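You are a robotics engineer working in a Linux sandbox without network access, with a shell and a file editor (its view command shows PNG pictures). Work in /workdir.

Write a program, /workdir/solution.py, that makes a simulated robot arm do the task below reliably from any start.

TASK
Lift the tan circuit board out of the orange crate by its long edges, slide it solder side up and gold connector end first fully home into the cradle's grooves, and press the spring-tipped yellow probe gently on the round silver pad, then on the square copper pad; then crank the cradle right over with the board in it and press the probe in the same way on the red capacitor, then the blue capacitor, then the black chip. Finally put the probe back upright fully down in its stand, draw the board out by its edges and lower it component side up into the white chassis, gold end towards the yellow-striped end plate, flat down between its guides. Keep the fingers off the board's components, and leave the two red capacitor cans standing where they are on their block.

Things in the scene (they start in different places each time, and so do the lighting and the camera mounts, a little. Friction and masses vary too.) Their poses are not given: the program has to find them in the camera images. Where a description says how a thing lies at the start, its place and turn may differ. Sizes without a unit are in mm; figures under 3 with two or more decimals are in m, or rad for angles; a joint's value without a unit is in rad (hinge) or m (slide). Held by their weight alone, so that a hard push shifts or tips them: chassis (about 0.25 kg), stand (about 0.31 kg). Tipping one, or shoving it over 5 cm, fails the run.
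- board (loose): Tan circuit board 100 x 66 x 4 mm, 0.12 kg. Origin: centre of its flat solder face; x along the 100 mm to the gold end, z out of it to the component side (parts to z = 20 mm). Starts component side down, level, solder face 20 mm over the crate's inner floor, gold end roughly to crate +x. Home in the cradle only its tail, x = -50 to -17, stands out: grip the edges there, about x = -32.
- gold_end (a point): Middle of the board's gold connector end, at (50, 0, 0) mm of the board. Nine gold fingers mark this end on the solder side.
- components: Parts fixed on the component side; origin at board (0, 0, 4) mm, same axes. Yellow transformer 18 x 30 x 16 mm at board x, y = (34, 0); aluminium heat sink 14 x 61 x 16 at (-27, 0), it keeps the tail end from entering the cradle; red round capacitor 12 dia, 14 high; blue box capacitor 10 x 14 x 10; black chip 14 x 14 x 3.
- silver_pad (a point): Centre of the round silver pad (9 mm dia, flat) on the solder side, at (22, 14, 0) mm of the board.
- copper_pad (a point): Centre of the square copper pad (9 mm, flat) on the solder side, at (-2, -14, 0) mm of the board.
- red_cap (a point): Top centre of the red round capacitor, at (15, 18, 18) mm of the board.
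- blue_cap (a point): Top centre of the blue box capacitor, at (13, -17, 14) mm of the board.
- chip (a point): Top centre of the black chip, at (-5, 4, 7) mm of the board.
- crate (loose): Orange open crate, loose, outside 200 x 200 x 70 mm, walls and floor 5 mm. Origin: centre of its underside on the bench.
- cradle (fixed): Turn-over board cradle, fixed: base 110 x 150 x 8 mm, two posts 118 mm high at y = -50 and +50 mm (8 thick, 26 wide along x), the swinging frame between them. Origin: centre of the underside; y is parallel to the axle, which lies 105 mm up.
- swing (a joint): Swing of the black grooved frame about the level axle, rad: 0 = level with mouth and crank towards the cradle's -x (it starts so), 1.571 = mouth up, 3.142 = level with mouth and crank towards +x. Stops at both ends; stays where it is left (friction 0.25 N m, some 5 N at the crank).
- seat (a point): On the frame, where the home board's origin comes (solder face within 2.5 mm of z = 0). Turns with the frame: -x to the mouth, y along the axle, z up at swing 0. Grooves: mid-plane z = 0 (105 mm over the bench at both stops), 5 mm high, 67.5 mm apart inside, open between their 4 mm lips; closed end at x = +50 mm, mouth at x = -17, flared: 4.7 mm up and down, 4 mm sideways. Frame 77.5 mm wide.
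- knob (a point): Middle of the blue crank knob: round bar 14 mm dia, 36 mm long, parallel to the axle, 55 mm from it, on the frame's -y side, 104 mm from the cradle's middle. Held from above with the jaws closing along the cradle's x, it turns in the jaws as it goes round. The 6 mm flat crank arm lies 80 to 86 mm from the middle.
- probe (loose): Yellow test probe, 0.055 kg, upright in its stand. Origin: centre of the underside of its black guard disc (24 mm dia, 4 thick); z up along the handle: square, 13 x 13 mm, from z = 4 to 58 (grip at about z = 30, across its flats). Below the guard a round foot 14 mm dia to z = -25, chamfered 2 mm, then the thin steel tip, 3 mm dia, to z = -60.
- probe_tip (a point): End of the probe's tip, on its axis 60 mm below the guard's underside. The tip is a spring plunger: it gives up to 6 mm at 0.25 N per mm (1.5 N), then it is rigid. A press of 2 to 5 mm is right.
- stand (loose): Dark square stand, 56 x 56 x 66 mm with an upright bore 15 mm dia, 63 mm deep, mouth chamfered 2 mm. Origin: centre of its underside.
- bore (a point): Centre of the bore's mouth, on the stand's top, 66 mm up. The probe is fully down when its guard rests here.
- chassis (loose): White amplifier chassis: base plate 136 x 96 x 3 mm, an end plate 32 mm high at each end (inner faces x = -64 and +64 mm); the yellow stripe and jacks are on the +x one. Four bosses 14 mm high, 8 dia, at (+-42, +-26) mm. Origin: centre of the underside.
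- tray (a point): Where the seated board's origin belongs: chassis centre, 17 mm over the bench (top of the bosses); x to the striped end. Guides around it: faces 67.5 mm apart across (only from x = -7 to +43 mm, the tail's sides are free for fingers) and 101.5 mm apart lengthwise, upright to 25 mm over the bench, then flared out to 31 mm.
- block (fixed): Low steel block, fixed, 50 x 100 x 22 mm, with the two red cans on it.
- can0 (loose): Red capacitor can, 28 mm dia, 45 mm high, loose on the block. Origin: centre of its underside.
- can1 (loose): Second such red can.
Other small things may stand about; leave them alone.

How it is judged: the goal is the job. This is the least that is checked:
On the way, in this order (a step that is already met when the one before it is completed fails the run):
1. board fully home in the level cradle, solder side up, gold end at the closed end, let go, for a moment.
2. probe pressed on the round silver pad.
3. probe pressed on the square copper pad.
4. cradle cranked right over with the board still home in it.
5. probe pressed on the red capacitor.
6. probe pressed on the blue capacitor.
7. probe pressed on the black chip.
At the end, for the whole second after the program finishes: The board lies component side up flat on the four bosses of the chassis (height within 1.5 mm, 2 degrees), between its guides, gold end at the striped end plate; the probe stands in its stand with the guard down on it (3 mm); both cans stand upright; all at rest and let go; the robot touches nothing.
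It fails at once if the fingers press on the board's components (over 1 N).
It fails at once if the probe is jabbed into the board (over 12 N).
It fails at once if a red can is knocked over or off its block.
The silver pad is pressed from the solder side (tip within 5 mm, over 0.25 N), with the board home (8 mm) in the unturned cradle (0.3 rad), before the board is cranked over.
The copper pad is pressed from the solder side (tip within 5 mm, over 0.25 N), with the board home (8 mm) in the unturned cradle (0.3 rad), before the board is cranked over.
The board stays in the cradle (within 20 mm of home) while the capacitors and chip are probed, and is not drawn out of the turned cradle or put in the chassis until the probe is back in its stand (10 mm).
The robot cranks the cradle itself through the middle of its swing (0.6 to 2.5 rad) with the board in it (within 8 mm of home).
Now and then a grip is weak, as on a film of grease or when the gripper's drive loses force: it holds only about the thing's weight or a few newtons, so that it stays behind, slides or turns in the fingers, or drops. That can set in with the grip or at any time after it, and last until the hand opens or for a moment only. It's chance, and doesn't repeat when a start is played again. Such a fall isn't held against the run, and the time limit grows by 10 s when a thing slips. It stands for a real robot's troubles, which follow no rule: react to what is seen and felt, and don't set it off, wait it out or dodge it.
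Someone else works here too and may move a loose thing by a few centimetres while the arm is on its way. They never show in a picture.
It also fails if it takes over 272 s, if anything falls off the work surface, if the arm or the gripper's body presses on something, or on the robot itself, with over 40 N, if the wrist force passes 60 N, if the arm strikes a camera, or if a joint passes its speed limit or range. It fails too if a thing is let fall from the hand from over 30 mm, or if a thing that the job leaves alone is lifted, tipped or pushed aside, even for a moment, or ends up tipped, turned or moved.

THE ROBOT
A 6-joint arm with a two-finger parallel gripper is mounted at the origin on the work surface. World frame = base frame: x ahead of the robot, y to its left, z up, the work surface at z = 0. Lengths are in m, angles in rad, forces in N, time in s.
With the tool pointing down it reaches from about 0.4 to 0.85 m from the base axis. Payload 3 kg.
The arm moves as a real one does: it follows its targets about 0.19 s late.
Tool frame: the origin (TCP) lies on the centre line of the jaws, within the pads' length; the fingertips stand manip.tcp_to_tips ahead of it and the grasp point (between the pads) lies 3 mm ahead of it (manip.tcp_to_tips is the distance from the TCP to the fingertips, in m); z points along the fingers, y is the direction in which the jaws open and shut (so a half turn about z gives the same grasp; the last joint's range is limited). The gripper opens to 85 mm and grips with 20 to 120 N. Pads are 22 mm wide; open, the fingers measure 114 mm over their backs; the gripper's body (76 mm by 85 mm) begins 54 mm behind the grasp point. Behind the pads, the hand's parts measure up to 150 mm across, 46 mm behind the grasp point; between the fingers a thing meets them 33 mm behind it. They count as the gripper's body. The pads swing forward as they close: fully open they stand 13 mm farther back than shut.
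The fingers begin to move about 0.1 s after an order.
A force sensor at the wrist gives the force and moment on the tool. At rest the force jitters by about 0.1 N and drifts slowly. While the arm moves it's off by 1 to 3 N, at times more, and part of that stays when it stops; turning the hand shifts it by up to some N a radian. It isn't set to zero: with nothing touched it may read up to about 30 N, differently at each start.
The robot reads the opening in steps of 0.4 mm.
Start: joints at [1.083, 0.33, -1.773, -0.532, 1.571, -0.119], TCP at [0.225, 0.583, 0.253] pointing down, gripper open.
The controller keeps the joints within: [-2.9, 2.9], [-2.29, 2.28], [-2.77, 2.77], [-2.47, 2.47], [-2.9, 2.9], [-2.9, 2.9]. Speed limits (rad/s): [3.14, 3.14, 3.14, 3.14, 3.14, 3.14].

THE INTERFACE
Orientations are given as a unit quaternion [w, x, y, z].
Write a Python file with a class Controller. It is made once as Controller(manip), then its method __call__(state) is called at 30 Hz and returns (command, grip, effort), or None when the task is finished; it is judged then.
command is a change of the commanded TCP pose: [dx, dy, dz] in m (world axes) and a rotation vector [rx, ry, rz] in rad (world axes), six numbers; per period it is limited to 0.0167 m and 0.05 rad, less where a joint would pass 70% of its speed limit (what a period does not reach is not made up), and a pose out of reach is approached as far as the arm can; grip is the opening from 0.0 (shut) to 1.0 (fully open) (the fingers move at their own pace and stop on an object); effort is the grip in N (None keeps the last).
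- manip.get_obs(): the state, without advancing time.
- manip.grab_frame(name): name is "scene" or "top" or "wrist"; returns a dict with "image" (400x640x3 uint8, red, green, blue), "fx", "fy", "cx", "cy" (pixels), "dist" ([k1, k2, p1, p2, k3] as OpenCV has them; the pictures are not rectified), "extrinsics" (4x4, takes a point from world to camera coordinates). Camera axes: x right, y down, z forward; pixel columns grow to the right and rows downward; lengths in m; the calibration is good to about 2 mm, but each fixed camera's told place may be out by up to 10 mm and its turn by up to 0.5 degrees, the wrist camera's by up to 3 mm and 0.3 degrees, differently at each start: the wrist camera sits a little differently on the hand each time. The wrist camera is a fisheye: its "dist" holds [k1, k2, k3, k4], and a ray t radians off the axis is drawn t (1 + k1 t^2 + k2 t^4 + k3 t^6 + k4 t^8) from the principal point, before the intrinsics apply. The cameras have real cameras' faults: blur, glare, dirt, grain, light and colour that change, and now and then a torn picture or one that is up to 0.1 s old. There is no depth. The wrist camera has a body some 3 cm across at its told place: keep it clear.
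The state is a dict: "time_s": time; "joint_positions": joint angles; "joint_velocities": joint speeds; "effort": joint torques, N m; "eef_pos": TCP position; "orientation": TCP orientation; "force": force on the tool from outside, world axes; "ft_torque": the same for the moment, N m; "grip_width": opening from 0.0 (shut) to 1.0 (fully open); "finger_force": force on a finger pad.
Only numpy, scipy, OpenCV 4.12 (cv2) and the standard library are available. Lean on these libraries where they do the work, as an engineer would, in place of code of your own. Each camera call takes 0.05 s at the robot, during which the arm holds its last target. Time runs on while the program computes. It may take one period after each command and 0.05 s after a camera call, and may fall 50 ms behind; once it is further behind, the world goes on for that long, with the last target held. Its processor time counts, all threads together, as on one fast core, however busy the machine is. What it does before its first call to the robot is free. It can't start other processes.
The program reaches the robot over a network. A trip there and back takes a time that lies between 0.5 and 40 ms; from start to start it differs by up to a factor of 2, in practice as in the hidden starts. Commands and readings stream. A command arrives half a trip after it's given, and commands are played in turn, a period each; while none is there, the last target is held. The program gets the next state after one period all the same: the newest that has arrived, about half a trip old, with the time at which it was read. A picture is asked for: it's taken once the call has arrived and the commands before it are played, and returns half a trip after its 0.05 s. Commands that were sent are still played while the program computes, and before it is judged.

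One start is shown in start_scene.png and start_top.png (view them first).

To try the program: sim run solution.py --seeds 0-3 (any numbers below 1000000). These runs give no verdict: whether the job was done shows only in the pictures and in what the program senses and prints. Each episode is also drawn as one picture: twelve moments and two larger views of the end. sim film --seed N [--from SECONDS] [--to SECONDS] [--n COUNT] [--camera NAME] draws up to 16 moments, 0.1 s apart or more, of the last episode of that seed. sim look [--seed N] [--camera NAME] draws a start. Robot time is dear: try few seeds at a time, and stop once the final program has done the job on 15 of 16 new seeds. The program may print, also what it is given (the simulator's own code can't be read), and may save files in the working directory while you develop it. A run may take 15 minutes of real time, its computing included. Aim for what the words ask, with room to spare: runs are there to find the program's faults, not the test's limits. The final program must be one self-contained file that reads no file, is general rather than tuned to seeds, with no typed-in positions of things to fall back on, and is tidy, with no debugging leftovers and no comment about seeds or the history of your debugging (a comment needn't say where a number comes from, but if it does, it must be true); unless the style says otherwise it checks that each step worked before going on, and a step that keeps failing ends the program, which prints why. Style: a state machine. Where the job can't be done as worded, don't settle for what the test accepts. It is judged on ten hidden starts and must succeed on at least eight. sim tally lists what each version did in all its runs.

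View /workdir/start_scene.png

View /workdir/start_top.png

```bash
cd /workdir; ls -la; sim --help; sim run --help; sim film --help; sim look --help; nproc; python3 -V; python3 -c "import scipy,numpy;print(scipy.__version__,numpy.__version__)"
```

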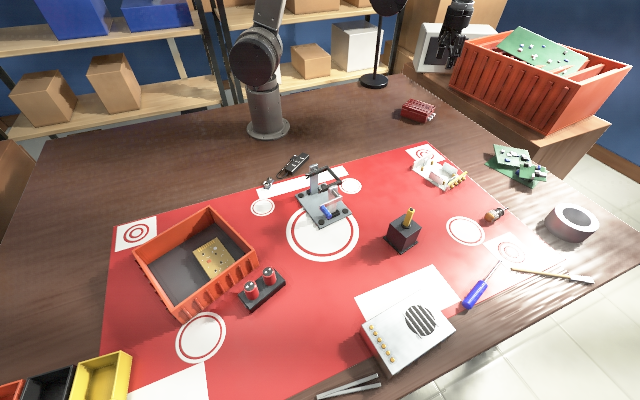

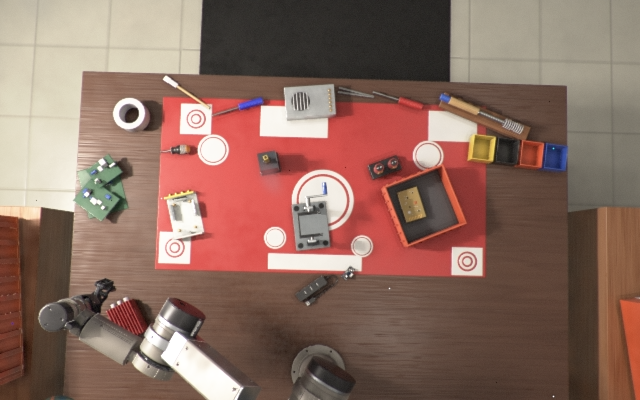

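```text
total 704
drwxr-xr-x  3 agent agent   4096 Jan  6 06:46 .
drwxr-xr-x 23 root  root    4096 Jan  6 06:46 ..
drwxr-xr-x  2 agent agent   4096 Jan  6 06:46 pics
-rw-r--r--  1 agent agent 372055 Jan  1  1970 start_scene.png
-rw-r--r--  1 agent agent 334491 Jan  1  1970 start_top.png
usage: sim [-h] {run,look,film,tally} ...

positional arguments:
  {run,look,film,tally}

options:
  -h, --help            show this help message and exit
usage: sim run [-h] [--seeds SEEDS] [--film] program

positional arguments:
  program

options:
  -h, --help     show this help message and exit
  --seeds SEEDS
  --film
usage: sim film [-h] [--seed SEED] [--from START] [--to STOP] [--n N]
                [--camera CAMERA]

options:
  -h, --help       show this help message and exit
  --seed SEED
  --from START
  --to STOP
  --n N
  --camera CAMERA
usage: sim look [-h] [--seed SEED] [--camera CAMERA]

options:
  -h, --help       show this help message and exit
  --seed SEED
  --camera CAMERA
4
Python 3.13.15
1.16.1 2.3.5
```

```bash
cd /workdir; for s in 0 1 2 3 4 5; do sim look --seed $s --camera top; done; sim look --seed 0 --camera wrist; sim look --seed 1; ls pics; sim tally; python3 -c "import matplotlib" ; python3 -c "import mujoco"
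```

```text
picture: /workdir/pics/look_1.png
picture: /workdir/pics/look_2.png
picture: /workdir/pics/look_3.png
picture: /workdir/pics/look_4.png
picture: /workdir/pics/look_5.png
picture: /workdir/pics/look_6.png
picture: /workdir/pics/look_7.png
picture: /workdir/pics/look_8.png
look_1.png
look_2.png
look_3.png
look_4.png
look_5.png
look_6.png
look_7.png
look_8.png
no runs yet
Traceback (most recent call last):
  File "<string>", line 1, in <module>
    import matplotlib
ModuleNotFoundError: No module named 'matplotlib'
```

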